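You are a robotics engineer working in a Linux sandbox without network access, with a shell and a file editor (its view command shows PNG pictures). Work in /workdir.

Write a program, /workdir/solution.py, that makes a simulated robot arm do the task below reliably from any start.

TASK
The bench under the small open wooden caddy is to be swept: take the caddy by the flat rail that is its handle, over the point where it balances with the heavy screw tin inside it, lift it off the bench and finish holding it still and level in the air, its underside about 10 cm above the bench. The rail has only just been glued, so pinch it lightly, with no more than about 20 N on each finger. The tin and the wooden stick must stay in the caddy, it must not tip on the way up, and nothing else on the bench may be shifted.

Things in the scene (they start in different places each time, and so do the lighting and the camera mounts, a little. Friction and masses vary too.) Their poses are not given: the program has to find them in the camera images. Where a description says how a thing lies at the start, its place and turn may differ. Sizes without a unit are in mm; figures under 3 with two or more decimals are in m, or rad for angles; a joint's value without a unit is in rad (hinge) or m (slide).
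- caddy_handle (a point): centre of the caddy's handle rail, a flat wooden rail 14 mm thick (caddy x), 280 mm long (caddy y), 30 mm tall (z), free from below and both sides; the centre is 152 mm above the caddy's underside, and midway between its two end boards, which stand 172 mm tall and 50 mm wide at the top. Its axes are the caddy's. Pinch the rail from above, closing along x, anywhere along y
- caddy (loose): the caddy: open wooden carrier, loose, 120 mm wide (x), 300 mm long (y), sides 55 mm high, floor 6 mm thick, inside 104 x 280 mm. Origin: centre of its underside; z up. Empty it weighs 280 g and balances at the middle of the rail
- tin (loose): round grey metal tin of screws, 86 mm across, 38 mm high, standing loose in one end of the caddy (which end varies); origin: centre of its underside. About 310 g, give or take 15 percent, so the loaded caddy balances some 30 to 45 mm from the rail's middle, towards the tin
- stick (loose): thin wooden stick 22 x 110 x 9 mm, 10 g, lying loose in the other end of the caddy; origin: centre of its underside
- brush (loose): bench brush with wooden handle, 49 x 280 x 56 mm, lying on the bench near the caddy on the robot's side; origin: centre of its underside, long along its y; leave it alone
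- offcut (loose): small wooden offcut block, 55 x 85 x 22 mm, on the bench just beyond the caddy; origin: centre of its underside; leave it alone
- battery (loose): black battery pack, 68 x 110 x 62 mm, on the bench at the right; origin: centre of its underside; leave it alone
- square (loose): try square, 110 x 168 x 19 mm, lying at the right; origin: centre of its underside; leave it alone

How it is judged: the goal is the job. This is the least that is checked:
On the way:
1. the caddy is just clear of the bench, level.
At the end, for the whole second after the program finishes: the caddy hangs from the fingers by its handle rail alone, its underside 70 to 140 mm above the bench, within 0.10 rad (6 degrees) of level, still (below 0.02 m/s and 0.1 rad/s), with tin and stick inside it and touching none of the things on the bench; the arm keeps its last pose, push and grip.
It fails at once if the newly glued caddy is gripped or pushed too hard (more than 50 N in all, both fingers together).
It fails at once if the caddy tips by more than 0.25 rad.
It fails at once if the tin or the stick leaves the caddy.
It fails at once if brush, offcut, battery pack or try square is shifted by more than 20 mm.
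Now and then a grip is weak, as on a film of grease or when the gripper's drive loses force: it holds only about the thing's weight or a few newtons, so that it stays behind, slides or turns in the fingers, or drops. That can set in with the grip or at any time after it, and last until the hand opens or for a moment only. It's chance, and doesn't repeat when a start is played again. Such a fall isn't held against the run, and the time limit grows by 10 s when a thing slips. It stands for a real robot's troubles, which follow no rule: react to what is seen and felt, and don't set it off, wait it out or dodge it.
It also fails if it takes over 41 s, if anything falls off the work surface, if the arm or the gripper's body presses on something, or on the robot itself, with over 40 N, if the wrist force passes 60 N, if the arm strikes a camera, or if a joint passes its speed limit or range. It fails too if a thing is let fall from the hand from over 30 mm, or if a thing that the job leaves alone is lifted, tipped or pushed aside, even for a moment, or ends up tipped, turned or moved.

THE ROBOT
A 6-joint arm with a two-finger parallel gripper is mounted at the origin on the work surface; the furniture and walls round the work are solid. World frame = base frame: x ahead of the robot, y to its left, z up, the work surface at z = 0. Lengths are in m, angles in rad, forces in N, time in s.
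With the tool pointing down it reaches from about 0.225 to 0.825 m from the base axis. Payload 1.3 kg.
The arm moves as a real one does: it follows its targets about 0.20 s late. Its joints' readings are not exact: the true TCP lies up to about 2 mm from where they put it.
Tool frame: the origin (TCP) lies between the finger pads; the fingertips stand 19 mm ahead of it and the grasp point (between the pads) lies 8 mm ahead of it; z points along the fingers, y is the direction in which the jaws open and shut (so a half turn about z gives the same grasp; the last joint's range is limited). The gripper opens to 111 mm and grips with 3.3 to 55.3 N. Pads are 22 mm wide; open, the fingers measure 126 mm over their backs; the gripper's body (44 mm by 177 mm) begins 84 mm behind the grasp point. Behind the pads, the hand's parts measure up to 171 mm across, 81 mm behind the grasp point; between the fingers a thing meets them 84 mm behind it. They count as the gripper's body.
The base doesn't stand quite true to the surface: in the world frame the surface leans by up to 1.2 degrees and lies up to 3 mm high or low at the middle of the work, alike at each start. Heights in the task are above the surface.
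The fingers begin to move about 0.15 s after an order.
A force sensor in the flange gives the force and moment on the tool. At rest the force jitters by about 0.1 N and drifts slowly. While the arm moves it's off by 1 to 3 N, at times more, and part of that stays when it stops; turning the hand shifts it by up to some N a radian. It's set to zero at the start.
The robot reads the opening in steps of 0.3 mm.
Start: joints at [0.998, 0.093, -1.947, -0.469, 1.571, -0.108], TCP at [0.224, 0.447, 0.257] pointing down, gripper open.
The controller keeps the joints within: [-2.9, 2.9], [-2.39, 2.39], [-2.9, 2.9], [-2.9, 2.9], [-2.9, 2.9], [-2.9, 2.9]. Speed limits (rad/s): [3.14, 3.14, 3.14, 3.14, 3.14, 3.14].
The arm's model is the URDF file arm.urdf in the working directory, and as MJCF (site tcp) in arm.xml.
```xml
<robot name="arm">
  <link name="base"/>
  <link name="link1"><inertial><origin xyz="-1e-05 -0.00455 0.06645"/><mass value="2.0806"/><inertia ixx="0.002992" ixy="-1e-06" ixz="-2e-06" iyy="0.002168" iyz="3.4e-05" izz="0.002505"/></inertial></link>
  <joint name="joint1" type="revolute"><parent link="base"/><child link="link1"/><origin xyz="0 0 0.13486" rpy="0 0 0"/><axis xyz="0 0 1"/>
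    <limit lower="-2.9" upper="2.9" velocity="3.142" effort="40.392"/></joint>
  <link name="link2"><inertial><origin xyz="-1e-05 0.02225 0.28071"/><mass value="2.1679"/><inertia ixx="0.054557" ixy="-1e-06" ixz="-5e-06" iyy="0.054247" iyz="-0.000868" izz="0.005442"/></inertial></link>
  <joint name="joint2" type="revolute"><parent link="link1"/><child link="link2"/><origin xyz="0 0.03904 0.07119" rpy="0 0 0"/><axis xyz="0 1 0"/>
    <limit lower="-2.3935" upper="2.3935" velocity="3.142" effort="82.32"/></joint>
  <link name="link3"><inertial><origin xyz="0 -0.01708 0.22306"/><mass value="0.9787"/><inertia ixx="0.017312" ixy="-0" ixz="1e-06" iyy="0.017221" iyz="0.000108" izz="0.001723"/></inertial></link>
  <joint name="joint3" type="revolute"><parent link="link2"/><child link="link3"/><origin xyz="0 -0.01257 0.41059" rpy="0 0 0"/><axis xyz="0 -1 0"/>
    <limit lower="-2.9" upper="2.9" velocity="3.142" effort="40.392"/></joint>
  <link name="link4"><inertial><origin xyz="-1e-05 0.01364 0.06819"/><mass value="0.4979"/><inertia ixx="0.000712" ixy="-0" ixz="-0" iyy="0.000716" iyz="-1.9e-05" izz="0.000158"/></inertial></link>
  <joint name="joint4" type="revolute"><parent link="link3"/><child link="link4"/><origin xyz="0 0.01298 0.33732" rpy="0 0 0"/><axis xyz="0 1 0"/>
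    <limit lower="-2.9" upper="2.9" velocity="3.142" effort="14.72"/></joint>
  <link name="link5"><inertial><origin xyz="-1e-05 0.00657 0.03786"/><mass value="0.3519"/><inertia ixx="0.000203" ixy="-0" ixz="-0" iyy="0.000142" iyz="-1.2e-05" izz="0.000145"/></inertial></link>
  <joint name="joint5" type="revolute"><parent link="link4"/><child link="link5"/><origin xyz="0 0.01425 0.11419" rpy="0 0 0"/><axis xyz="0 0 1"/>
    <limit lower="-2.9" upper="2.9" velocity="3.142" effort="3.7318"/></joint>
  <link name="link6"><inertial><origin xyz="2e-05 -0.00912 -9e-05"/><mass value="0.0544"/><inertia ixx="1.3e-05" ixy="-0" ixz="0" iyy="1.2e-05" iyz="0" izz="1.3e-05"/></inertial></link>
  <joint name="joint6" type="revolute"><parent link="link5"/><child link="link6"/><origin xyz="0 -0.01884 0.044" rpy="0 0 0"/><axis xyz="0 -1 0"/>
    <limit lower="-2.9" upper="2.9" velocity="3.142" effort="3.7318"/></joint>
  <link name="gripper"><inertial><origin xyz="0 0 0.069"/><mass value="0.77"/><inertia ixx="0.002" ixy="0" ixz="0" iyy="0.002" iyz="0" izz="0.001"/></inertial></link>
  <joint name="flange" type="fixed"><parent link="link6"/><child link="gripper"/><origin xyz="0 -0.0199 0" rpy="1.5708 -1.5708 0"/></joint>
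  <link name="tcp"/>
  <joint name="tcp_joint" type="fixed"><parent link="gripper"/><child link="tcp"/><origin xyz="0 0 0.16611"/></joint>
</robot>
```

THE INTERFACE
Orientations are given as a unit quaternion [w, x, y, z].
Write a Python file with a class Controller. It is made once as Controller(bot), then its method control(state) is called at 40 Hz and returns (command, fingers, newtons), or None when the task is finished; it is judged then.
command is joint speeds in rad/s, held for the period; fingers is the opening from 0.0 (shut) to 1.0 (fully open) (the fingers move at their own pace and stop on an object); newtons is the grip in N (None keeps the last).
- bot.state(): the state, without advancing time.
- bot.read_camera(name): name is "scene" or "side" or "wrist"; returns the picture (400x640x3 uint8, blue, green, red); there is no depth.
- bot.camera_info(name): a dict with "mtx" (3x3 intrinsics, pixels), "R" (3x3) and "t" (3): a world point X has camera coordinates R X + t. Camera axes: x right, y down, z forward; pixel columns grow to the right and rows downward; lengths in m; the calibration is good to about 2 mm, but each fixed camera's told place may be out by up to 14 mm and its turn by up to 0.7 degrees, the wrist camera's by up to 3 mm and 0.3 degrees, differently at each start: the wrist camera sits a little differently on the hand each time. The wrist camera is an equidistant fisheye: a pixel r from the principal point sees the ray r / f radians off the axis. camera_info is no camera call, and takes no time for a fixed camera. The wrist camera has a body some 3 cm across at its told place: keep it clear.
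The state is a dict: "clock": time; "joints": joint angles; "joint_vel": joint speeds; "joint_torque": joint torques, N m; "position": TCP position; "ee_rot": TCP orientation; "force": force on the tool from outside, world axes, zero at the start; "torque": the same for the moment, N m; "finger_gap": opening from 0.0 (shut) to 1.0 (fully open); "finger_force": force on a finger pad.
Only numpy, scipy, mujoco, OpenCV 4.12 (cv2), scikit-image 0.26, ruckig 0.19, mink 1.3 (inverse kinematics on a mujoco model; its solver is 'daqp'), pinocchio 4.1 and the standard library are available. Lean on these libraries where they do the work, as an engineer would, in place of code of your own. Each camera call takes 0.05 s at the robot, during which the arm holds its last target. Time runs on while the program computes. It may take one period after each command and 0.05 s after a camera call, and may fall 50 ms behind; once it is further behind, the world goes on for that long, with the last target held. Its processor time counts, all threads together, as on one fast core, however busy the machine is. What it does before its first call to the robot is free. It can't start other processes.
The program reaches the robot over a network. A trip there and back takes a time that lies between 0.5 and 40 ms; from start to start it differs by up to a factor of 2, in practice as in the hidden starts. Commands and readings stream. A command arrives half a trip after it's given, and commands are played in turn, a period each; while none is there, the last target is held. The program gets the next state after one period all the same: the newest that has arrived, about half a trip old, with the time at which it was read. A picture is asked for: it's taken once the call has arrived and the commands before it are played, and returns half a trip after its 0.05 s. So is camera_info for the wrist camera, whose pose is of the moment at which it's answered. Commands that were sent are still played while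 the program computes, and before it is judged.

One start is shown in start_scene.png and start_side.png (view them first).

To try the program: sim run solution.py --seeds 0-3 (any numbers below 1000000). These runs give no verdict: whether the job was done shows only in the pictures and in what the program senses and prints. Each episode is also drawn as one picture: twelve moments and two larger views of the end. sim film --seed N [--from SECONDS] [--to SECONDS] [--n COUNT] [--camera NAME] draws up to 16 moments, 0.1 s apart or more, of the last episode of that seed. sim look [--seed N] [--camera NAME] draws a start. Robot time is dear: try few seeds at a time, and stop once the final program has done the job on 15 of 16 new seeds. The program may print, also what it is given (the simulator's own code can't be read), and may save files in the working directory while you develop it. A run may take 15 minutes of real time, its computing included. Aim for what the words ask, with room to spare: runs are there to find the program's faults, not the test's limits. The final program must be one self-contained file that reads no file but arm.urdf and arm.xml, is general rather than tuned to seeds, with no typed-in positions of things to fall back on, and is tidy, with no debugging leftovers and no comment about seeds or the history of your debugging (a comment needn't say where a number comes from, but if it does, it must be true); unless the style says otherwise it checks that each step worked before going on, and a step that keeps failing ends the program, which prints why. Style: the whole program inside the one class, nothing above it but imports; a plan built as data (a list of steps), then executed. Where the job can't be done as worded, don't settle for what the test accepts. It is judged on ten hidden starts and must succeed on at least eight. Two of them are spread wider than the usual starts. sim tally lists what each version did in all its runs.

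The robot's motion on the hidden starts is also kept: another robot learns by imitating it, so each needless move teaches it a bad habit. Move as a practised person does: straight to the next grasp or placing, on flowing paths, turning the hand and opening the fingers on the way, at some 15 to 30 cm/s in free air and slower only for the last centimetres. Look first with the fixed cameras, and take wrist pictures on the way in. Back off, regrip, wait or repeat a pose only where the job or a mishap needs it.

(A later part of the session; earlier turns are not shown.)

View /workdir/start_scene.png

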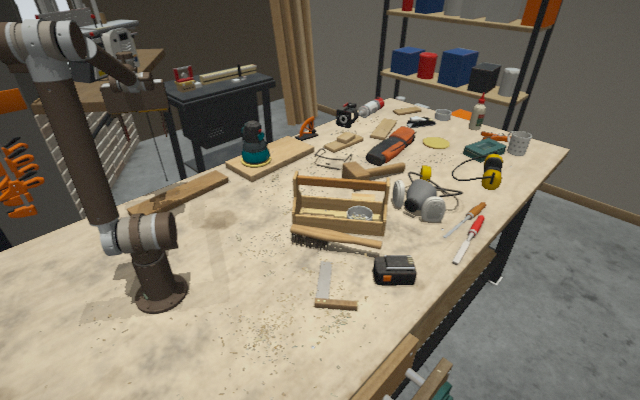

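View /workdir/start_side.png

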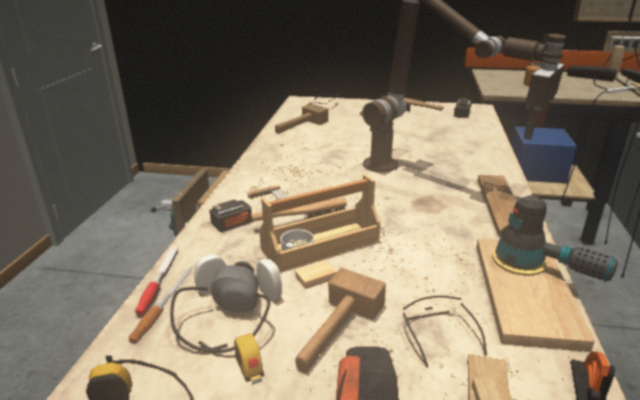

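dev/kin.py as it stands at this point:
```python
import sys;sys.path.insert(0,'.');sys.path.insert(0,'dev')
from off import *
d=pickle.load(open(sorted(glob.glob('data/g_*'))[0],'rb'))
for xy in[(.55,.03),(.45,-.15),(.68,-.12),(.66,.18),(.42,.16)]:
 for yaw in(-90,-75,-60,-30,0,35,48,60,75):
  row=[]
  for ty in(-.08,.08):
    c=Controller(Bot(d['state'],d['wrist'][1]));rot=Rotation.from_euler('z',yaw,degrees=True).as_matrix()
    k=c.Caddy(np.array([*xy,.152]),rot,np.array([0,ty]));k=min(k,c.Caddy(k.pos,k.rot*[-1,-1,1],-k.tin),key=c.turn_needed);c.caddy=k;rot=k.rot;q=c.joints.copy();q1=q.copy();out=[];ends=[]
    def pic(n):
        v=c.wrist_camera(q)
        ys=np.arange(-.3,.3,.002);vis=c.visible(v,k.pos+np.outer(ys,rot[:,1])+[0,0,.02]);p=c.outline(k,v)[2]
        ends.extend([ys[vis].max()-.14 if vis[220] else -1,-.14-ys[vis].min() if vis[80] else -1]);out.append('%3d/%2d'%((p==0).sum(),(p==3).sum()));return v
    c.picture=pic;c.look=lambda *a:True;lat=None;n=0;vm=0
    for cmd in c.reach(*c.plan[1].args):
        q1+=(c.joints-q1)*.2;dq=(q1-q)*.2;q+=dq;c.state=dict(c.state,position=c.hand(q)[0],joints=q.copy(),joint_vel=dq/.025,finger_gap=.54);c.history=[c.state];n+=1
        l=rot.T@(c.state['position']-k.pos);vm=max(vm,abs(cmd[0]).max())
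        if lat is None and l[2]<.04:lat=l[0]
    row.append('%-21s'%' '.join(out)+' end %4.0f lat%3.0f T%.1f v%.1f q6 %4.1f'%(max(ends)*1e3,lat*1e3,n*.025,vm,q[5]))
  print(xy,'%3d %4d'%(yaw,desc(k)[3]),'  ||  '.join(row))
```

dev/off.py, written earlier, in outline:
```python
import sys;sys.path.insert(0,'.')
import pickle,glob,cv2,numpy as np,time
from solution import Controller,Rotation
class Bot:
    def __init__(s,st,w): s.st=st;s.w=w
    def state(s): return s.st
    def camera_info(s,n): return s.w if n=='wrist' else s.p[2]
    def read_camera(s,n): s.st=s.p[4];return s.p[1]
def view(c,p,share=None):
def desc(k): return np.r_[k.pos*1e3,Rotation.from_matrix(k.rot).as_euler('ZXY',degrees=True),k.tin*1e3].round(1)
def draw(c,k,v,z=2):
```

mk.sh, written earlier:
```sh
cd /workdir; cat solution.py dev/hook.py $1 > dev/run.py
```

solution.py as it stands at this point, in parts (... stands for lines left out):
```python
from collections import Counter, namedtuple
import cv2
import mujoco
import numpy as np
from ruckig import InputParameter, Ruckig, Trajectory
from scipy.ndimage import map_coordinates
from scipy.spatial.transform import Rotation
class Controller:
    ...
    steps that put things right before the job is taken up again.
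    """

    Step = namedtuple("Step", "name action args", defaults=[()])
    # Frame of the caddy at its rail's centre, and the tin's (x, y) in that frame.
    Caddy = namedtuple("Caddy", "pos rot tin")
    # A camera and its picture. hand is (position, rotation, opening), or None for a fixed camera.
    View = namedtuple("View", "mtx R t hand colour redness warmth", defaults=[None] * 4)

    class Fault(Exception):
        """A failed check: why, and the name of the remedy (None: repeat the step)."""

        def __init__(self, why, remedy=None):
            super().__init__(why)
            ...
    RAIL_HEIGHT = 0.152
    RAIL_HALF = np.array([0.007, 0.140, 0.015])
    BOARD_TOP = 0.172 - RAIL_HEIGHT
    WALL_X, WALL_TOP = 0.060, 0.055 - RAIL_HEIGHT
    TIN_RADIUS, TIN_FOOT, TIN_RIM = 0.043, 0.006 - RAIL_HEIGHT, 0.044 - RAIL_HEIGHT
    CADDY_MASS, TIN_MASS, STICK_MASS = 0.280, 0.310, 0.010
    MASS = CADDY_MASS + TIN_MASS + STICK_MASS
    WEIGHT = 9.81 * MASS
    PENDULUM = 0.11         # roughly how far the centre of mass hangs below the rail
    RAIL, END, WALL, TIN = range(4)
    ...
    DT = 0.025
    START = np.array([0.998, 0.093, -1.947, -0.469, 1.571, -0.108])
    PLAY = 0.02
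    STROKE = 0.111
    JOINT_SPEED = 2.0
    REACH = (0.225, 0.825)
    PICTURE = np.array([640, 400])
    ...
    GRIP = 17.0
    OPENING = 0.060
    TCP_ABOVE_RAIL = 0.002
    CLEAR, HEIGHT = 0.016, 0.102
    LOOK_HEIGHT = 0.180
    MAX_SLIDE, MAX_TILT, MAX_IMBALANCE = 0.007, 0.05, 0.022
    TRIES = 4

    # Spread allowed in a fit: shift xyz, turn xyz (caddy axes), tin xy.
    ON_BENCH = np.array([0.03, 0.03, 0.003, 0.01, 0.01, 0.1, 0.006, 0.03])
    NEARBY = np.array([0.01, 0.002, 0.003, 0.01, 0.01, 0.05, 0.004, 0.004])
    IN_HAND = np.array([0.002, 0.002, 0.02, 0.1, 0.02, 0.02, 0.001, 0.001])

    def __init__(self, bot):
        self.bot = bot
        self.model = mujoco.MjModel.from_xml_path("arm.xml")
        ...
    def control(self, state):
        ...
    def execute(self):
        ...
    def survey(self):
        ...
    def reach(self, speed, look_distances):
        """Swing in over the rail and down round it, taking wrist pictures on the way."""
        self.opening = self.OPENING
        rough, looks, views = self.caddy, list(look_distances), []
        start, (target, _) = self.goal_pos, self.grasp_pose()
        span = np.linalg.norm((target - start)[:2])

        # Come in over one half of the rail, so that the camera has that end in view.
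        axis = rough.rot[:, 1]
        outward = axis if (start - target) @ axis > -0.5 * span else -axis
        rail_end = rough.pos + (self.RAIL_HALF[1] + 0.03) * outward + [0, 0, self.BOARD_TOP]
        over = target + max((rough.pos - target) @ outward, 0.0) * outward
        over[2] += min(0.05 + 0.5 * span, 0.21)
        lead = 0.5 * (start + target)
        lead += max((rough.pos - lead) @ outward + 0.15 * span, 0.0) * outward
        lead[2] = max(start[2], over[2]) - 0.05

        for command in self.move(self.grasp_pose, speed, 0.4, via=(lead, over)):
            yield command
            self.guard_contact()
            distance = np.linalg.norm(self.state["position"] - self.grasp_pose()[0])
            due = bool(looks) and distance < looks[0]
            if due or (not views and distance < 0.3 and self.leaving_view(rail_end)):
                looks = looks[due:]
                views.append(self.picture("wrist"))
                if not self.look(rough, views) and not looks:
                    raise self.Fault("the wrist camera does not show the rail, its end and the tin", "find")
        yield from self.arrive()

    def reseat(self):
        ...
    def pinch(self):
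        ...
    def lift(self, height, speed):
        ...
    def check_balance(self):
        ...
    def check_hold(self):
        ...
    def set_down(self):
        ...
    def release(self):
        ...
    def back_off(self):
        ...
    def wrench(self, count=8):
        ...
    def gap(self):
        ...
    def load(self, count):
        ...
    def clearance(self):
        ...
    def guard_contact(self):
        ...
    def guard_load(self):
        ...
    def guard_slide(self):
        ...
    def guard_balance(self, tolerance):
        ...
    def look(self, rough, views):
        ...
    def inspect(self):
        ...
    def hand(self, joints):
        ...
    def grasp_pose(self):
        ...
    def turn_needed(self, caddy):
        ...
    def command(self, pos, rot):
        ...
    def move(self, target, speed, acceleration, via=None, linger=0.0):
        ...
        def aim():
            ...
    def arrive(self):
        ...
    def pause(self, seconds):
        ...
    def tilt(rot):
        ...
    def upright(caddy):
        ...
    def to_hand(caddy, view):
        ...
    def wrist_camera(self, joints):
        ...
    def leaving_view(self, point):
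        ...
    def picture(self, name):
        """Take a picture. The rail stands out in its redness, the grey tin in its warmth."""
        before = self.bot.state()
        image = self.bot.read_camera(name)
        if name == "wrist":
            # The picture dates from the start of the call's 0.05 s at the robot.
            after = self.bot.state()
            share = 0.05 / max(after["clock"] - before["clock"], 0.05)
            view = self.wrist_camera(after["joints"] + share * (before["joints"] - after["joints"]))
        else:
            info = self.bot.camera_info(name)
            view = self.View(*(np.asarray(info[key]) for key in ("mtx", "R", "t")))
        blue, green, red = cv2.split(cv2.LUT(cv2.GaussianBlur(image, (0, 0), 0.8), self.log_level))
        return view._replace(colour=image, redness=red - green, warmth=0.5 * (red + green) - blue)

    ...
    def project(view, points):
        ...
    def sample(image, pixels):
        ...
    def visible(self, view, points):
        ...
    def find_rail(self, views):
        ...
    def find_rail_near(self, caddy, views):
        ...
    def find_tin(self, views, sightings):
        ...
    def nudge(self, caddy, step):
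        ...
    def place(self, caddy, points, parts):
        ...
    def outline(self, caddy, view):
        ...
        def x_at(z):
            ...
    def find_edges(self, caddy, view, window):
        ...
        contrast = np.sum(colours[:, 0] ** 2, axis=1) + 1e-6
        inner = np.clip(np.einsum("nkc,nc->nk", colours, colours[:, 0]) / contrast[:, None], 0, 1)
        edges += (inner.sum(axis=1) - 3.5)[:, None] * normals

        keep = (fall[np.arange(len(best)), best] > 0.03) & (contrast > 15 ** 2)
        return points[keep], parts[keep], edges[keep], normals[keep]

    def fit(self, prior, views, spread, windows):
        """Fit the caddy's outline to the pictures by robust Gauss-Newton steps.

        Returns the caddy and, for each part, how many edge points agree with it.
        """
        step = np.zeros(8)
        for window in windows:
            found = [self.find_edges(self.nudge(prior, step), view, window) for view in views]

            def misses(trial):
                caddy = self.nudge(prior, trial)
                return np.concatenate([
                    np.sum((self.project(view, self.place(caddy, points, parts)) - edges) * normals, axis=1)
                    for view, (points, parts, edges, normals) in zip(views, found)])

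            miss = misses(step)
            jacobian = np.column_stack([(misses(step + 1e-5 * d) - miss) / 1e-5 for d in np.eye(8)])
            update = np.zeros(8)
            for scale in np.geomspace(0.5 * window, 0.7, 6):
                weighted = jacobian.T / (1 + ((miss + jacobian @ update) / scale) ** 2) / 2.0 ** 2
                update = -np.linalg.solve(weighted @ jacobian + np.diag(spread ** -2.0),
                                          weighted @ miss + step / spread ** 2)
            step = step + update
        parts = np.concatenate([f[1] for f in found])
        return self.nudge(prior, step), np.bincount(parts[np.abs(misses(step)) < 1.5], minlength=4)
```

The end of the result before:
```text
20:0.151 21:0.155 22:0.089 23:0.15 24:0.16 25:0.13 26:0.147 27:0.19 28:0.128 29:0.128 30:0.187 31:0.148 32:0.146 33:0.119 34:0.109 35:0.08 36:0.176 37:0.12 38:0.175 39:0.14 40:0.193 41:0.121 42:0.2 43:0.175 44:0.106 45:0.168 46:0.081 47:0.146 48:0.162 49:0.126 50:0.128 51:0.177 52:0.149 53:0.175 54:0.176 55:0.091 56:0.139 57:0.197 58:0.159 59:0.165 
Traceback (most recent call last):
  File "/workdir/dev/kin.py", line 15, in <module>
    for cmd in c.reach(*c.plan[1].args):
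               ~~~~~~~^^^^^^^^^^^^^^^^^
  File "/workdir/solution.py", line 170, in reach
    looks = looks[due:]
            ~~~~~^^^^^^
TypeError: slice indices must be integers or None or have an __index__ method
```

```bash
cd /workdir; python3 - <<'E'
s=open('solution.py').read()
s=s.replace("""            due = bool(looks) and distance < looks[0]
""","""            due = any(distance < limit for limit in looks)
""").replace("looks = looks[due:]","looks = looks[1:] if due else looks")
open('solution.py','w').write(s)
E
python3 dev/kin.py
```

```text
(0.55, 0.03) -90  -90 170/55 133/41 149/44  end   30 lat -5 T3.0 v0.7 q6 -0.0  ||  128/46 121/54         end   20 lat -5 T3.1 v0.6 q6 -0.0
(0.55, 0.03) -75  -75 106/36 105/38 146/38  end   32 lat -6 T3.2 v0.7 q6 -0.3  ||   76/43 107/52         end   72 lat -6 T3.2 v0.6 q6 -0.3
(0.55, 0.03) -60  -60 101/37 101/38 145/38  end   34 lat -6 T3.1 v0.7 q6 -0.6  ||   71/43 107/52         end   76 lat -5 T3.1 v0.6 q6 -0.5
(0.55, 0.03) -30  -30  96/39 147/40         end   36 lat -4 T3.1 v0.6 q6 -1.2  ||   59/41 105/54         end   94 lat -5 T3.0 v0.6 q6 -1.0
(0.55, 0.03)   0    0 117/36 134/49         end   54 lat -3 T3.2 v1.0 q6 -1.7  ||   70/51 101/54         end  122 lat -3 T3.0 v1.0 q6 -1.5
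(0.55, 0.03)  35   35 124/54 134/53         end   70 lat  1 T3.2 v1.4 q6 -2.3  ||   80/55  94/54         end  142 lat  1 T2.9 v1.5 q6 -2.2
(0.55, 0.03)  48 -132 161/53 176/55 118/54  end   36 lat -2 T3.2 v0.8 q6  0.6  ||  135/56 136/53         end   64 lat -2 T2.9 v0.9 q6  0.7
(0.55, 0.03)  60 -120 126/28 178/53 118/54  end  132 lat -3 T3.2 v0.7 q6  0.5  ||  112/41 139/52 136/51  end  132 lat -3 T3.0 v0.8 q6  0.5
(0.55, 0.03)  75 -105 156/52 121/54         end   18 lat -4 T3.2 v0.6 q6  0.2  ||  128/46 137/49 149/48  end   34 lat -4 T3.0 v0.7 q6  0.2
(0.45, -0.15) -90  -90 105/35 103/38 146/37  end   34 lat -7 T3.6 v0.7 q6 -0.5  ||   73/43 106/54         end   74 lat -6 T3.6 v0.7 q6 -0.4
(0.45, -0.15) -75  -75 101/36 101/37 145/37  end   36 lat -6 T3.5 v0.7 q6 -0.8  ||   69/43 106/54         end   78 lat -7 T3.5 v0.7 q6 -0.6
(0.45, -0.15) -60  -60  97/39 144/38         end   34 lat -6 T3.5 v0.7 q6 -1.0  ||   66/43 107/54         end   84 lat -7 T3.4 v0.7 q6 -0.9
(0.45, -0.15) -30  -30  92/40 145/43         end   50 lat -4 T3.5 v0.8 q6 -1.6  ||   40/38 101/54         end  118 lat -4 T3.4 v0.7 q6 -1.4
(0.45, -0.15)   0    0 129/44 134/51         end   68 lat -1 T3.5 v1.0 q6 -2.1  ||   85/46  92/54         end  142 lat -1 T3.3 v1.0 q6 -1.9
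(0.45, -0.15)  35   35 128/49 136/49         end   70 lat  2 T3.5 v1.3 q6 -2.7  ||    2/28  83/50  92/54  end  142 lat  3 T3.3 v1.4 q6 -2.6
(0.45, -0.15)  48 -132 124/31 163/53 123/52  end   38 lat -4 T3.5 v0.8 q6  0.3  ||  110/43 132/52 148/49  end   38 lat -4 T3.3 v0.8 q6  0.3
(0.45, -0.15)  60 -120 149/39 150/49 124/54  end   36 lat -5 T3.5 v0.7 q6  0.1  ||  124/46 132/42 147/47  end   34 lat -5 T3.3 v0.8 q6  0.1
(0.45, -0.15)  75 -105 118/41 119/52         end   20 lat -6 T3.5 v0.7 q6 -0.2  ||  157/57 134/41 148/43  end   32 lat -6 T3.4 v0.8 q6 -0.2
(0.68, -0.12) -90  -90 134/44 133/41 148/43  end   36 lat -6 T3.7 v0.6 q6 -0.3  ||  120/39 122/52         end   18 lat -6 T3.8 v0.6 q6 -0.2
(0.68, -0.12) -75  -75 107/33 105/36 148/38  end   34 lat -7 T3.9 v0.6 q6 -0.5  ||   73/43 106/54         end   74 lat -8 T3.9 v0.5 q6 -0.5
(0.68, -0.12) -60  -60 103/35 102/37 145/37  end   32 lat -7 T3.8 v0.5 q6 -0.8  ||   70/43 107/52         end   78 lat -8 T3.8 v0.5 q6 -0.7
(0.68, -0.12) -30  -30  95/39 147/37         end   36 lat -6 T3.8 v0.6 q6 -1.4  ||   57/43 105/54         end   96 lat -7 T3.7 v0.6 q6 -1.2
(0.68, -0.12)   0    0 105/38 143/43         end   58 lat -4 T3.8 v0.9 q6 -1.9  ||   51/48  99/54         end  126 lat -4 T3.6 v0.9 q6 -1.8
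(0.68, -0.12)  35   35 116/51 134/52         end   76 lat  0 T3.9 v1.2 q6 -2.5  ||   72/55  90/54         end  148 lat  0 T3.6 v1.3 q6 -2.4
(0.68, -0.12)  48 -132 152/54 170/53 116/54  end   42 lat -2 T3.9 v0.6 q6  0.5  ||  124/54 136/52         end   76 lat -2 T3.6 v0.6 q6  0.5
(0.68, -0.12)  60 -120 111/23 174/54 118/54  end   38 lat -3 T3.8 v0.6 q6  0.3  ||  102/46 128/52 146/50  end  130 lat -3 T3.6 v0.6 q6  0.3
(0.68, -0.12)  75 -105 128/25 150/51 122/54  end   40 lat -5 T3.8 v0.6 q6  0.0  ||  115/45 130/46 146/46  end   36 lat -5 T3.6 v0.6 q6  0.0
(0.66, 0.18) -90  -90 118/45 137/51 146/48  end   40 lat -4 T2.9 v0.5 q6  0.2  ||  134/25 161/51 121/54  end   36 lat -3 T3.1 v0.5 q6  0.2
(0.66, 0.18) -75  -75 138/44 133/46 146/48  end   36 lat -5 T2.9 v0.5 q6 -0.1  ||  147/48 121/54         end   20 lat -5 T3.1 v0.5 q6 -0.1
(0.66, 0.18) -60  -60 110/37 107/38 147/40  end   32 lat -5 T3.1 v0.7 q6 -0.4  ||  116/39 120/54         end   22 lat -5 T3.1 v0.5 q6 -0.3
(0.66, 0.18) -30  -30 101/38 100/38 145/39  end   36 lat -6 T3.1 v0.5 q6 -0.9  ||   71/41 106/52         end   78 lat -6 T3.0 v0.5 q6 -0.8
(0.66, 0.18)   0    0  97/40 147/43         end   44 lat -4 T3.1 v0.9 q6 -1.4  ||   52/40 103/54         end  102 lat -5 T3.0 v0.9 q6 -1.3
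(0.66, 0.18)  35   35 136/41 134/51         end   60 lat -2 T3.1 v1.4 q6 -2.0  ||   95/51  94/54         end  128 lat -2 T2.9 v1.4 q6 -1.9
(0.66, 0.18)  48 -132 157/55 174/54 116/54  end   44 lat  0 T3.1 v0.9 q6  0.9  ||  132/56 136/53         end   70 lat  0 T2.9 v1.0 q6  1.0
(0.66, 0.18)  60 -120 157/55 174/55 118/54  end   44 lat -1 T3.1 v0.7 q6  0.7  ||  133/56 136/53         end   70 lat -1 T2.9 v0.9 q6  0.8
(0.66, 0.18)  75 -105 116/22 178/54 116/54  end  136 lat -2 T3.1 v0.5 q6  0.4  ||  136/52 138/52         end   66 lat -2 T2.9 v0.6 q6  0.5
(0.42, 0.16) -90  -90 117/42 123/41 148/44  end   32 lat -4 T2.6 v0.8 q6  0.3  ||  146/46 118/54         end   24 lat -4 T2.5 v0.8 q6  0.2
(0.42, 0.16) -75  -75 111/41 114/42 148/44  end   34 lat -4 T2.5 v0.8 q6 -0.0  ||   85/41 109/54         end   72 lat -4 T2.6 v0.8 q6 -0.0
(0.42, 0.16) -60  -60 110/41 148/44         end   34 lat -4 T2.5 v0.8 q6 -0.3  ||   80/41 107/54         end   74 lat -4 T2.5 v0.8 q6 -0.3
(0.42, 0.16) -30  -30 124/39 148/43         end   38 lat -3 T2.5 v0.8 q6 -0.9  ||   68/44 105/54         end   92 lat -4 T2.4 v0.8 q6 -0.7
(0.42, 0.16)   0    0 142/34 134/52         end   56 lat -1 T2.6 v1.0 q6 -1.4  ||   78/53  96/54         end  118 lat -1 T2.4 v1.1 q6 -1.2
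(0.42, 0.16)  35   35 139/54 136/53         end   60 lat  1 T2.6 v1.6 q6 -2.0  ||   93/55  94/54         end  138 lat  2 T2.3 v1.8 q6 -1.8
(0.42, 0.16)  48   48 141/54 136/52         end   60 lat  2 T2.6 v1.9 q6 -2.2  ||   97/53  96/54         end  134 lat  3 T2.3 v2.0 q6 -2.1
(0.42, 0.16)  60 -120 167/44 178/54 114/54  end   40 lat -3 T2.6 v1.0 q6  0.7  ||  153/51 149/51         end   54 lat -4 T2.4 v1.2 q6  0.8
(0.42, 0.16)  75 -105 147/46 160/50 121/54  end   22 lat -4 T2.5 v0.8 q6  0.5  ||  148/49 147/48         end   36 lat -4 T2.4 v0.9 q6  0.6
```

```bash
cd /workdir; python3 - <<'E'
s=open('solution.py').read()
s=s.replace("looks = looks[1:] if due else looks","looks = [limit for limit in looks if limit < distance - 0.025]")
open('solution.py','w').write(s)
E
rm data/r_*; sh dev/mk.sh; sim run dev/run.py --seeds 5,35,47,50 || sim run --help
```

```text
seed 5: ran (7.99 s, 0.17 s of it while the program computed)
  peaks (forces smoothed over 0.04 s; joint_speed as a share of its limit): {'wrist_N': 5.92, 'joint_speed': 0.19}
  printed:
    rail 0.158 [[560.0, 39.3, 152.0, -33.0], [542.4, 26.8, 152.0, -33.0]]
    survey [551.2, 33.0, 152.0, -33.0, 0.0, 0.0, 0.0, 93.0]
    2.53 fit [574.7, 52.0, 155.4, -34.4, 0.1, 1.4, 0.2, 73.1] [65  4 75 31] hand [-84.5  31.  125.3]
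    2.93 fit [573.1, 53.4, 154.4, -34.3, 0.1, 0.4, -3.4, 74.3] [132   8 128  59] hand [-11.7  27.6  64.8]
    4.01 fit [573.3, 53.0, 155.1, -34.0, 0.1, 0.3, -4.7, 73.2] [40  4 42 42] hand [-0.6 37.6  1.5]
    5.01 insp slide -0.1 lean 0.008 clear 14 [45  3 42 47] F [-0.1  0.4 -5.3] imb -14.7 ff 17.0 gap 14.0
    6.33 insp slide 0.3 lean 0.004 clear 100 [44  4 37 49] F [ 0.3  0.1 -5.4] imb -10.7 ff 17.0 gap 14.0
    6.63 insp slide -0.0 lean 0.007 clear 102 [43  4 38 46] F [ 0.7  0.5 -5.5] imb -16.0 ff 17.0 gap 14.0
    Holding the caddy 102 mm above the bench, 0.012 rad from level.
seed 35: ran (7.83 s, 0.2 s of it while the program computed)
  peaks (forces smoothed over 0.04 s; joint_speed as a share of its limit): {'wrist_N': 5.98, 'joint_speed': 0.3}
  printed:
    rail 0.185 [[556.2, 52.6, 152.0, 48.0], [543.2, 85.9, 152.0, 48.0]]
    survey [549.7, 69.3, 152.0, -132.0, 0.0, 0.0, -0.0, -69.0]
    2.40 fit [549.7, 73.7, 153.3, -134.1, 0.1, 1.0, 5.2, -65.2] [138   4  90  42] hand [ -3.1 -95.6 128.4]
    2.81 fit [549.4, 73.4, 153.0, -134.2, -0.0, 1.2, 5.2, -66.6] [265   4 156  83] hand [ -0.4 -38.8  65.8]
    3.86 fit [548.9, 73.6, 153.4, -134.1, -0.1, 1.2, 5.2, -68.4] [58  0 64 10] hand [ -0.5 -33.3   1.8]
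    4.86 insp slide 0.5 lean 0.001 clear 14 [57  0 65 12] F [ 0.2  0.  -5.4] imb 11.7 ff 16.9 gap 14.0
    6.18 insp slide 0.4 lean 0.002 clear 101 [55  0 66 11] F [ 0.2  0.3 -5.7] imb 13.3 ff 16.9 gap 14.0
    6.48 insp slide 0.5 lean 0.001 clear 102 [53  0 67 10] F [ 0.5 -0.2 -5.7] imb 6.7 ff 16.9 gap 14.0
    Holding the caddy 102 mm above the bench, 0.018 rad from level.
seed 47: ran (8.25 s, 0.21 s of it while the program computed)
  peaks (forces smoothed over 0.04 s; joint_speed as a share of its limit): {'wrist_N': 6.54, 'joint_speed': 0.21}
  printed:
    rail 0.146 [[529.1, -28.8, 152.0, -66.0], [472.2, -58.5, 152.0, -66.0]]
    survey [500.7, -43.7, 152.0, -66.0, 0.0, 0.0, 0.0, -45.0]
    2.79 fit [494.5, -63.1, 152.1, -67.4, 0.1, 1.7, 1.2, -76.9] [86  4 61 32] hand [-85.9  19.  129.1]
    3.22 fit [494.0, -60.5, 150.8, -67.2, 0.2, 0.7, 1.4, -77.9] [116   4 131  79] hand [ -5.  -24.7  62.4]
    4.27 fit [493.3, -58.7, 151.1, -67.1, 0.4, 0.6, 0.7, -77.9] [62  0 69 13] hand [  0.7 -38.2   2.1]
    5.27 insp slide 0.5 lean 0.018 clear 14 [64  0 69 15] F [-0.1  0.3 -6.5] imb -4.8 ff 17.0 gap 14.0
    6.59 insp slide 0.5 lean 0.020 clear 101 [64  0 61 15] F [ 0.   0.1 -6.7] imb -4.7 ff 17.0 gap 14.0
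    6.89 insp slide 0.7 lean 0.021 clear 102 [64  0 62 15] F [ 0.2  0.1 -7. ] imb -6.5 ff 17.0 gap 14.0
    Holding the caddy 102 mm above the bench, 0.032 rad from level.
seed 50: ran (7.98 s, 0.17 s of it while the program computed)
  peaks (forces smoothed over 0.04 s; joint_speed as a share of its limit): {'wrist_N': 6.4, 'joint_speed': 0.24}
  printed:
    rail 0.136 [[518.8, 56.5, 152.0, 57.0], [489.9, 56.2, 152.0, 57.0]]
    survey [504.4, 56.3, 152.0, -123.0, 0.0, 0.0, -0.0, 53.0]
    1.95 fit [506.5, 52.2, 152.5, -123.3, -0.1, 2.0, 2.2, 77.4] [111   3  85  26] hand [ -77.4 -183.7  150.1]
    2.53 fit [510.3, 57.4, 161.7, -122.6, -0.5, 0.5, -0.1, 74.9] [156   4 117  63] hand [-13.3 -36.7 118.7]
    2.93 fit [507.4, 59.3, 160.8, -122.5, -0.5, 0.7, -0.4, 77.9] [258   4 149 112] hand [ 0.3 26.9 65.3]
    4.01 fit [506.1, 60.8, 156.4, -122.8, -0.7, 1.2, 0.8, 79.6] [43  4 39 46] hand [-1.  39.8  6.7]
    5.01 insp slide -0.5 lean 0.012 clear 15 [41  4 39 49] F [-0.1  0.7 -6.5] imb 6.5 ff 16.9 gap 14.0
    6.33 insp slide 0.0 lean 0.012 clear 100 [45  4 39 45] F [ 0.5  0.3 -6.4] imb -0.6 ff 16.9 gap 14.0
    6.63 insp slide -0.5 lean 0.010 clear 102 [45  4 40 48] F [-0.1  0.3 -6.5] imb 3.5 ff 16.9 gap 14.0
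    Holding the caddy 102 mm above the bench, 0.006 rad from level.
seed 5 drawn, picture: /workdir/pics/film_18_5.png
seed 35 drawn, picture: /workdir/pics/film_18_35.png
seed 47 drawn, picture: /workdir/pics/film_18_47.png
seed 50 drawn, picture: /workdir/pics/film_18_50.png
4 run
```

```bash
cd /workdir; cat > dev/t5.py <<'E'
import sys;sys.path.insert(0,'.');sys.path.insert(0,'dev')
from off import *
g=pickle.load(open(sorted(glob.glob('data/g_*'))[0],'rb'));ims=[]
def mk(c,p,S,dt=0):
    t=np.array([s['clock'] for s in S]);q=np.array([s['joints'] for s in S]);c.state=S[np.argmin(abs(t-p[1]))]
    v=c.wrist_camera(c.state['joints']+dt*c.state['joint_vel']);b,gr,r=cv2.split(cv2.LUT(cv2.GaussianBlur(p[2],(0,0),.8),c.log_level))
    return v._replace(colour=p[2],redness=r-gr,warmth=.5*(r+gr)-b)
if __name__=='__main__':
 for f in sorted(glob.glob('data/r_*')):
    d=pickle.load(open(f,'rb'));c=Controller(Bot(g['state'],g['wrist'][1]));P=d['pics'];n=len(P)-4
    ref=c.Caddy(*[k for i,k in d['fits'] if i==n][-1]);print('ref',desc(ref))
    for j in range(2,n):
        k,seen=c.fit(ref,[mk(c,P[j],d['states'])],c.ON_BENCH,(12,6,3,3));print('  single',j,desc(k),seen)
        if j==2: ims.append(draw(c,k,mk(c,P[j],d['states']))[:640,400:1200])
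    for dt in(-.03,-.02,-.01,0,.01):
        k,seen=c.fit(ref,[mk(c,P[j],d['states'],dt) for j in range(2,n)],c.ON_BENCH,(12,6,3,3));print('  dt',dt,desc(k),seen,seen.sum())
 cv2.imwrite('pics/a.png',grid(ims,2))
E
python3 dev/t5.py
```

View /workdir/pics/a.png

```text
ref [ 548.8   73.7  153.8 -134.2   -0.5    1.2    5.1  -68.5]
  single 2 [ 548.7   74.8  154.7 -134.    -0.4    1.1    5.3  -64.7] [137   4  92  45]
  single 3 [ 549.9   72.6  153.5 -134.2   -0.4    1.2    5.1  -67. ] [130   0  68  41]
  dt -0.03 [ 544.3   78.4  154.5 -134.    -0.3    1.6    5.8  -64. ] [192   2 116  70] 380
  dt -0.02 [ 543.9   78.8  154.1 -134.1   -0.3    1.5    5.8  -61.8] [217   4 127  82] 430
  dt -0.01 [ 545.9   76.9  153.6 -134.1   -0.4    1.3    5.5  -63.1] [251   4 152  89] 496
  dt 0 [ 547.9   74.8  153.4 -134.2   -0.4    1.2    5.3  -64.2] [267   4 157  87] 515
  dt 0.01 [ 549.7   72.9  152.6 -134.2   -0.4    1.2    5.   -65.5] [264   4 158  89] 515
ref [573.3  53.2 154.  -34.1   0.4   0.3  -4.9  73.2]
  single 2 [574.8  51.7 155.9 -34.3   0.5   1.6   0.3  72.4] [80  4 76 30]
  single 3 [573.1  53.2 154.7 -34.2   0.4   0.2  -5.4  73.9] [103   4  57  42]
  dt -0.03 [571.8  55.9 152.6 -34.2   0.4   1.4  -3.   72.1] [170   8  74  74] 326
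  dt -0.02 [571.9  55.  154.5 -34.4   0.3   1.2  -3.1  73. ] [157   8 100  72] 337
  dt -0.01 [572.2  53.9 156.1 -34.5   0.5   0.9  -4.   73.7] [161   8 109  70] 348
  dt 0 [573.1  53.3 154.7 -34.3   0.4   0.4  -3.6  73.7] [132   8 131  63] 334
  dt 0.01 [573.5  52.3 155.1 -34.3   0.5   0.1  -4.4  73.9] [142   8 130  55] 335
ref [ 506.    60.7  155.9 -122.7   -0.7    1.3    0.7   79.6]
  single 2 [ 506.    55.1  152.8 -123.1   -0.7    2.1    2.6   79.4] [111   3  85  26]
  single 3 [ 506.7   59.9  153.  -123.    -0.6    1.2    2.    79.6] [152   0  84  36]
  single 4 [ 509.    59.   154.2 -122.7   -0.7    1.4    0.5   77.3] [103   4  50  42]
  dt -0.03 [ 509.7   59.8  149.8 -122.8   -1.1    2.1    0.7   73.9] [340   4 175  77] 596
  dt -0.02 [ 508.8   59.8  153.7 -122.7   -0.9    1.7    1.3   74.7] [349   4 205  83] 641
  dt -0.01 [ 508.2   59.5  156.8 -122.6   -1.     1.4    1.2   77.4] [307   7 215 107] 636
  dt 0 [ 507.9   59.   159.4 -122.5   -1.     1.     0.2   78.4] [286   7 170 107] 570
  dt 0.01 [ 507.3   58.9  161.8 -122.5   -0.9    0.6   -0.3   80.3] [230   4 138  96] 468
ref [492.7 -59.  151.  -67.1   0.7   0.6   0.7 -78. ]
  single 2 [494.8 -63.6 150.7 -67.1   0.8   1.9   1.2 -79.5] [87  4 68 30]
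  single 3 [492.8 -60.8 147.1 -67.1   0.8   0.5   0.9 -79.2] [124   0  68  39]
  dt -0.03 [493.3 -56.  154.7 -67.    1.    1.1   1.3 -78.6] [194   4 108  67] 373
  dt -0.02 [493.3 -57.8 154.3 -67.2   1.    1.2   1.9 -78.7] [192   4 116  75] 387
  dt -0.01 [493.7 -59.1 152.2 -67.1   0.9   1.    1.8 -79.3] [115   4 122  72] 313
  dt 0 [494.1 -60.6 150.1 -67.1   0.8   0.8   1.6 -80.1] [118   4 131  79] 332
  dt 0.01 [494.1 -62.2 149.2 -67.2   0.9   0.6   1.7 -80.2] [116   4 132  77] 329
```

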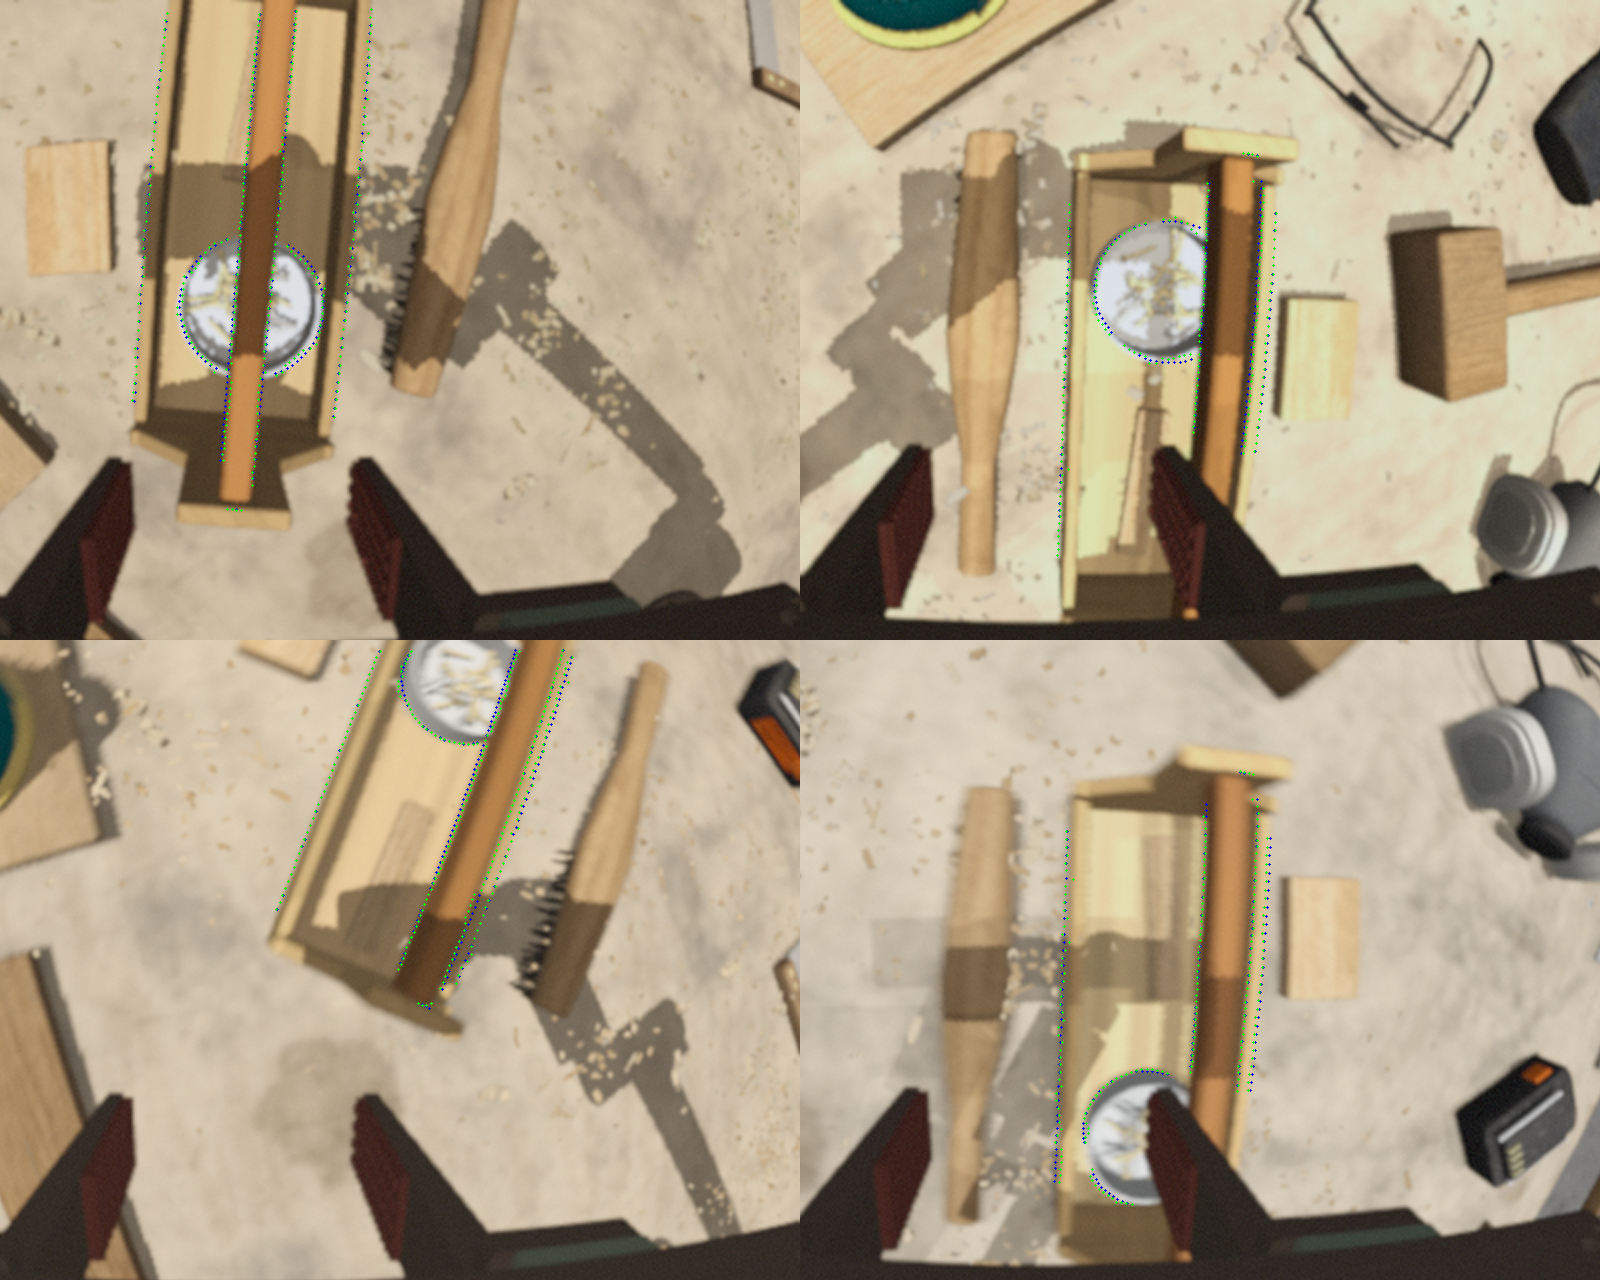

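```bash
cd /workdir; python3 - <<'E'
s=open('solution.py').read()
def rep(a,b):
    global s
    assert s.count(a)==1,a
    s=s.replace(a,b)
def between(a,b,new):
    global s
    i=s.index(a);j=s.index(b,i) if b else len(s);s=s[:i]+new+s[j:]
rep('''"mtx R t hand colour redness warmth", defaults=[None] * 4)''','''"mtx R t hand velocity colour redness warmth", defaults=[None] * 5)''')
rep('''            view = self.wrist_camera(after["joints"] + share * (before["joints"] - after["joints"]))
''','''            joints = after["joints"] + share * (before["joints"] - after["joints"])
            view = self.wrist_camera(joints)
            soon, _ = self.hand(joints + self.DT * before["joint_vel"])
            view = view._replace(velocity=(soon - view.hand[0]) / self.DT)
''')
between("    def fit(self, prior",None,'''    def fit(self, prior, views, spread, windows):
        """Fit the caddy's outline to wrist pictures by robust Gauss-Newton steps.

        The unknowns are a nudge of the prior and, last, the pictures' delay, which
        displaces those taken on the move. Returns the caddy and, for each part,
        how many edge points agree with it.
        """
        spread = np.append(spread, 0.01)
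        step = np.zeros(9)

        def as_seen(trial, view):
            caddy = self.nudge(prior, trial[:8])
            return caddy._replace(pos=caddy.pos + trial[8] * view.velocity)

        def misses(trial):
            return np.concatenate([
                np.sum((self.project(view, self.place(as_seen(trial, view), points, parts)) - edges) * normals, 1)
                for view, (points, parts, edges, normals) in zip(views, found)])

        for window in windows:
            found = [self.find_edges(as_seen(step, view), view, window) for view in views]
            miss = misses(step)
            jacobian = np.column_stack([(misses(step + 1e-5 * d) - miss) / 1e-5 for d in np.eye(9)])
            update = np.zeros(9)
            for scale in np.geomspace(0.5 * window, 0.7, 6):
                weighted = jacobian.T / (1 + ((miss + jacobian @ update) / scale) ** 2) / self.EDGE_NOISE ** 2
                update = -np.linalg.solve(weighted @ jacobian + np.diag(spread ** -2.0),
                                          weighted @ miss + step / spread ** 2)
            step = step + update
        parts = np.concatenate([parts for _, parts, _, _ in found])
        return self.nudge(prior, step[:8]), np.bincount(parts[np.abs(misses(step)) < 1.5], minlength=4)
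''')
rep("    # Spread allowed in a fit","    EDGE_NOISE = 2.5        # pixels; generous, as neighbouring edge points err alike\n    # Spread allowed in a fit")
rep("ON_BENCH = np.array([0.03, 0.03, 0.003,","ON_BENCH = np.array([0.03, 0.03, 0.002,")
open('solution.py','w').write(s)
t=open('dev/t5.py').read()
t=t.replace("return v._replace(","return v._replace(velocity=(c.hand(c.state['joints']+.025*c.state['joint_vel'])[0]-c.hand(c.state['joints'])[0])/.025,").replace("(-.03,-.02,-.01,0,.01)","(0,)")
t=t.replace("k,seen=c.fit(ref,[mk(c,P[j],d['states'],dt)","ref=c.upright(ref);ref.pos[2]=.152;t0=time.time();k,seen=c.fit(ref,[mk(c,P[j],d['states'],dt)").replace("seen.sum()","time.time()-t0")
open('dev/t5.py','w').write(t)
E
python3 dev/t5.py | grep -v single
cat > dev/i_weak.py <<'E'

class Controller(Controller):
    # own command: lowest grip from the first pinch until the hand opens
    phase=0
    def inject(s,r):
        if s.phase==0 and r[1]==0: s.phase=1
        if s.phase==1 and r[1]>0: s.phase=2
        return (r[0],r[1],3.3) if s.phase==1 else r
    def guard_load(s):
        g=s.GRIP; s.GRIP=0
        try: super().guard_load()
        finally: s.GRIP=g
E
cat > dev/i_late.py <<'E'

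class Controller(Controller):
    # own command: lowest grip from 70 mm up until the hand opens
    phase=0
    def inject(s,r):
        if s.phase==0 and hasattr(s,'slide') and s.clearance()>.07: s.phase=1;print('inject',s.state['clock'])
        if s.phase==1 and r[1]>0: s.phase=2
        return (r[0],r[1],3.3) if s.phase==1 else r
E
cat > dev/i_drop.py <<'E'

class Controller(Controller):
    # own command: fingers part briefly 25 mm up
    n=0
    def inject(s,r):
        if s.n or (hasattr(s,'slide') and s.clearance()>.008 and s.goal_pos[2]-s.bench_z>.02): s.n+=1
        return (r[0],.17,r[2]) if 0<s.n<8 else r
E
for m in weak late drop; do sh dev/mk.sh dev/i_$m.py; echo == $m; sim run dev/run.py --seeds 5; done
```

```text
ref [ 548.8   73.7  153.8 -134.2   -0.5    1.2    5.1  -68.5]
  dt 0 [ 548.8   74.   152.2 -134.1   -0.     1.1    5.1  -65.4] [268   4 157  93] 0.0222322940826416
ref [573.3  53.2 154.  -34.1   0.4   0.3  -4.9  73.2]
  dt 0 [572.6  54.2 154.1 -34.3   0.2   0.7  -4.1  73.8] [148   8 113  73] 0.020526885986328125
ref [ 506.    60.7  155.9 -122.7   -0.7    1.3    0.7   79.6]
  dt 0 [ 508.2   59.6  155.8 -122.6   -0.4    1.2    1.7   75.1] [259   4 215  92] 0.03296208381652832
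ref [492.7 -59.  151.  -67.1   0.7   0.6   0.7 -78. ]
  dt 0 [493.6 -56.5 153.9 -67.3   0.3   0.7   0.8 -77.5] [197   4 102  65] 0.02218937873840332
== weak
seed 5: ran (11.88 s, 0.21 s of it while the program computed)
  peaks (forces smoothed over 0.04 s; joint_speed as a share of its limit): {'wrist_N': 6.11, 'joint_speed': 0.19}
  printed:
    rail 0.158 [[560.0, 39.3, 152.0, -33.0], [542.4, 26.8, 152.0, -33.0]]
    survey [551.2, 33.0, 152.0, -33.0, 0.0, 0.0, 0.0, 93.0]
    2.57 fit [575.6, 51.4, 153.5, -34.6, 0.1, 1.3, -0.4, 72.7] [54  4 74 30] hand [-85.3  30.7 127.4]
    2.97 fit [572.9, 53.7, 153.8, -34.4, 0.1, 0.4, -3.8, 74.2] [136   8 119  60] hand [-10.7  27.4  64. ]
    4.04 fit [573.0, 53.1, 154.7, -34.1, 0.1, 0.3, -4.8, 73.2] [43  4 42 45] hand [-0.5 37.9  1.4]
    5.04 insp slide 1.2 lean 0.066 clear 13 [41  4 44 48] F [ 0.1  0.7 -5.3] imb -15.6 ff 3.3 gap 14.0
    5.0 s, check weight and balance: the caddy leans +0.07 rad and balances -23 mm along the rail
    5.04 insp slide 1.0 lean 0.064 clear 13 [42  4 44 44] F [ 0.1  0.7 -5.3] imb -15.6 ff 3.3 gap 14.0
    6.17 insp slide 1.7 lean 0.004 clear 1 [42  2 41 44] F [ 0.6  0.4 -4.5] imb -1.6 ff 3.3 gap 14.0
    6.70 fit [574.3, 52.8, 154.6, -34.3, 0.0, 0.3, -4.8, 73.9] [75  4 36 48] hand [-1.9 37.8  3.6]
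    7.90 fit [574.5, 52.6, 155.0, -34.3, 0.1, 0.3, -4.7, 73.8] [52  0 48 46] hand [-0.6 21.2  1.5]
    8.90 insp slide 0.4 lean 0.004 clear 15 [51  0 48 44] F [-0.2 -0.1 -5.4] imb 9.0 ff 17.0 gap 14.0
    10.22 insp slide 1.1 lean 0.009 clear 100 [52  0 44 41] F [ 0.1  0.1 -5.5] imb 2.2 ff 17.0 gap 14.0
    10.53 insp slide 0.4 lean 0.003 clear 102 [52  0 46 44] F [ 0.1  0.5 -5.7] imb -0.8 ff 17.0 gap 14.0
    Holding the caddy 102 mm above the bench, 0.007 rad from level.
seed 5 drawn, picture: /workdir/pics/film_19_5.png
1 run
== late
seed 5: ran (13.88 s, 0.18 s of it while the program computed)
  peaks (forces smoothed over 0.04 s; joint_speed as a share of its limit): {'wrist_N': 6.1, 'joint_speed': 0.19}
  printed:
    rail 0.158 [[560.0, 39.3, 152.0, -33.0], [542.4, 26.8, 152.0, -33.0]]
    survey [551.2, 33.0, 152.0, -33.0, 0.0, 0.0, 0.0, 93.0]
    2.54 fit [575.5, 51.5, 153.4, -34.6, 0.1, 1.2, -0.4, 72.7] [54  4 75 31] hand [-85.1  30.7 127.6]
    2.94 fit [572.4, 54.3, 154.1, -34.6, 0.2, 0.6, -3.7, 73.6] [145   8 111  69] hand [-10.3  27.2  63.5]
    4.02 fit [572.9, 53.2, 154.6, -34.1, 0.2, 0.3, -4.8, 73.0] [43  4 40 42] hand [-0.6 37.5  1.8]
    5.02 insp slide 2.7 lean 0.022 clear 11 [45  4 42 48] F [-0.1  0.6 -5.3] imb -15.0 ff 17.0 gap 14.0
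    inject 5.9167
    6.1 s, lift: the grip has fallen to 3.3 N
    6.07 insp slide 2.6 lean 0.021 clear 89 [42  4 37 44] F [ 0.4  0.1 -5.1] imb -13.1 ff 3.3 gap 14.0
    7.49 insp slide 3.1 lean 0.061 clear 12 [44  4 44 48] F [ 0.2  0.2 -5.1] imb -4.0 ff 3.3 gap 14.0
    8.40 insp slide 3.5 lean 0.003 clear 0 [44  4 40 45] F [ 0.2  0.2 -4.1] imb 5.5 ff 3.3 gap 14.0
    8.93 fit [573.3, 54.0, 154.6, -34.6, -0.0, 0.3, -5.2, 73.7] [77  4 37 45] hand [-0.9 37.4  6.1]
    9.90 fit [573.3, 53.9, 155.1, -34.6, -0.0, 0.3, -4.8, 73.2] [40  4 42 46] hand [-0.5 37.2  1.6]
    10.90 insp slide -0.0 lean 0.007 clear 14 [44  4 42 47] F [-0.2  0.2 -5.4] imb -14.2 ff 17.0 gap 14.0
    12.22 insp slide 0.2 lean 0.009 clear 100 [43  4 37 46] F [ 0.2  0.3 -6. ] imb -15.6 ff 17.0 gap 14.0
    12.53 insp slide -0.1 lean 0.009 clear 102 [40  4 37 43] F [-0.2  0.1 -6.5] imb -15.4 ff 17.0 gap 14.0
    Holding the caddy 102 mm above the bench, 0.010 rad from level.
seed 5 drawn, picture: /workdir/pics/film_20_5.png
1 run
== drop
seed 5: ran (15.43 s, 0.18 s of it while the program computed)
  peaks (forces smoothed over 0.04 s; joint_speed as a share of its limit): {'wrist_N': 6.15, 'joint_speed': 0.19}
  printed:
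    rail 0.158 [[560.0, 39.3, 152.0, -33.0], [542.4, 26.8, 152.0, -33.0]]
    survey [551.2, 33.0, 152.0, -33.0, 0.0, 0.0, 0.0, 93.0]
    2.54 fit [575.5, 51.5, 153.4, -34.6, 0.1, 1.2, -0.4, 72.7] [54  4 75 31] hand [-85.1  30.7 127.6]
    2.94 fit [572.4, 54.3, 154.1, -34.6, 0.2, 0.6, -3.7, 73.6] [145   8 111  69] hand [-10.3  27.2  63.5]
    4.02 fit [572.9, 53.2, 154.6, -34.1, 0.2, 0.3, -4.8, 73.0] [43  4 40 42] hand [-0.6 37.5  1.8]
    5.02 insp slide 0.5 lean 0.008 clear 14 [44  4 42 48] F [-0.1  0.5 -5.3] imb -16.2 ff 17.0 gap 14.0
    5.54 insp slide 32.9 lean 0.000 clear -0 [52  4 42 21] F [ 0.4  0.3 -2.8] imb -6.1 ff 0.0 gap 18.5
    5.5 s, lift: the rail has slid 33 mm in the fingers
    5.54 insp slide 38.5 lean 0.036 clear -6 [53  4 45 40] F [ 0.4  0.3 -2.8] imb -6.1 ff 0.0 gap 18.5
    6.20 fit [573.0, 54.0, 153.3, -34.4, 0.2, 0.3, -8.0, 77.5] [89  4 38 48] hand [ 2.2 39.7 38.6]
    7.60 fit [572.9, 53.7, 154.5, -34.4, 0.2, 0.3, -7.7, 77.1] [43  4 41 45] hand [-0.6 39.4  0.9]
    8.60 insp slide 0.1 lean 0.007 clear 14 [42  4 42 49] F [ 0.5  0.7 -5.5] imb -22.6 ff 17.0 gap 14.0
    8.6 s, check weight and balance: the caddy leans +0.01 rad and balances -23 mm along the rail
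    8.60 insp slide 0.4 lean 0.006 clear 14 [44  4 42 45] F [ 0.5  0.7 -5.5] imb -22.6 ff 17.0 gap 14.0
    9.72 insp slide 0.4 lean 0.005 clear 1 [41  4 39 48] F [ 0.4  0.6 -4.7] imb -8.0 ff 17.0 gap 14.0
    10.26 fit [574.2, 52.8, 154.8, -34.4, 0.0, 0.3, -7.7, 78.3] [73  4 36 45] hand [-1.7 39.3  2.2]
    11.46 fit [574.5, 52.6, 155.1, -34.4, 0.1, 0.3, -7.5, 78.1] [53  0 48 45] hand [-0.6 23.1  1.6]
    12.46 insp slide -0.4 lean -0.001 clear 15 [52  0 48 50] F [-0.2 -0.1 -5.8] imb 6.2 ff 17.0 gap 14.0
    13.78 insp slide 0.0 lean -0.001 clear 100 [53  0 44 50] F [ 0.1 -0.2 -5.6] imb 4.1 ff 17.0 gap 14.0
    14.08 insp slide 0.0 lean -0.001 clear 101 [48  0 44 46] F [ 0.4 -0.2 -5.3] imb 6.9 ff 17.0 gap 14.0
    Holding the caddy 101 mm above the bench, 0.005 rad from level.
seed 5 drawn, picture: /workdir/pics/film_21_5.png
1 run
```

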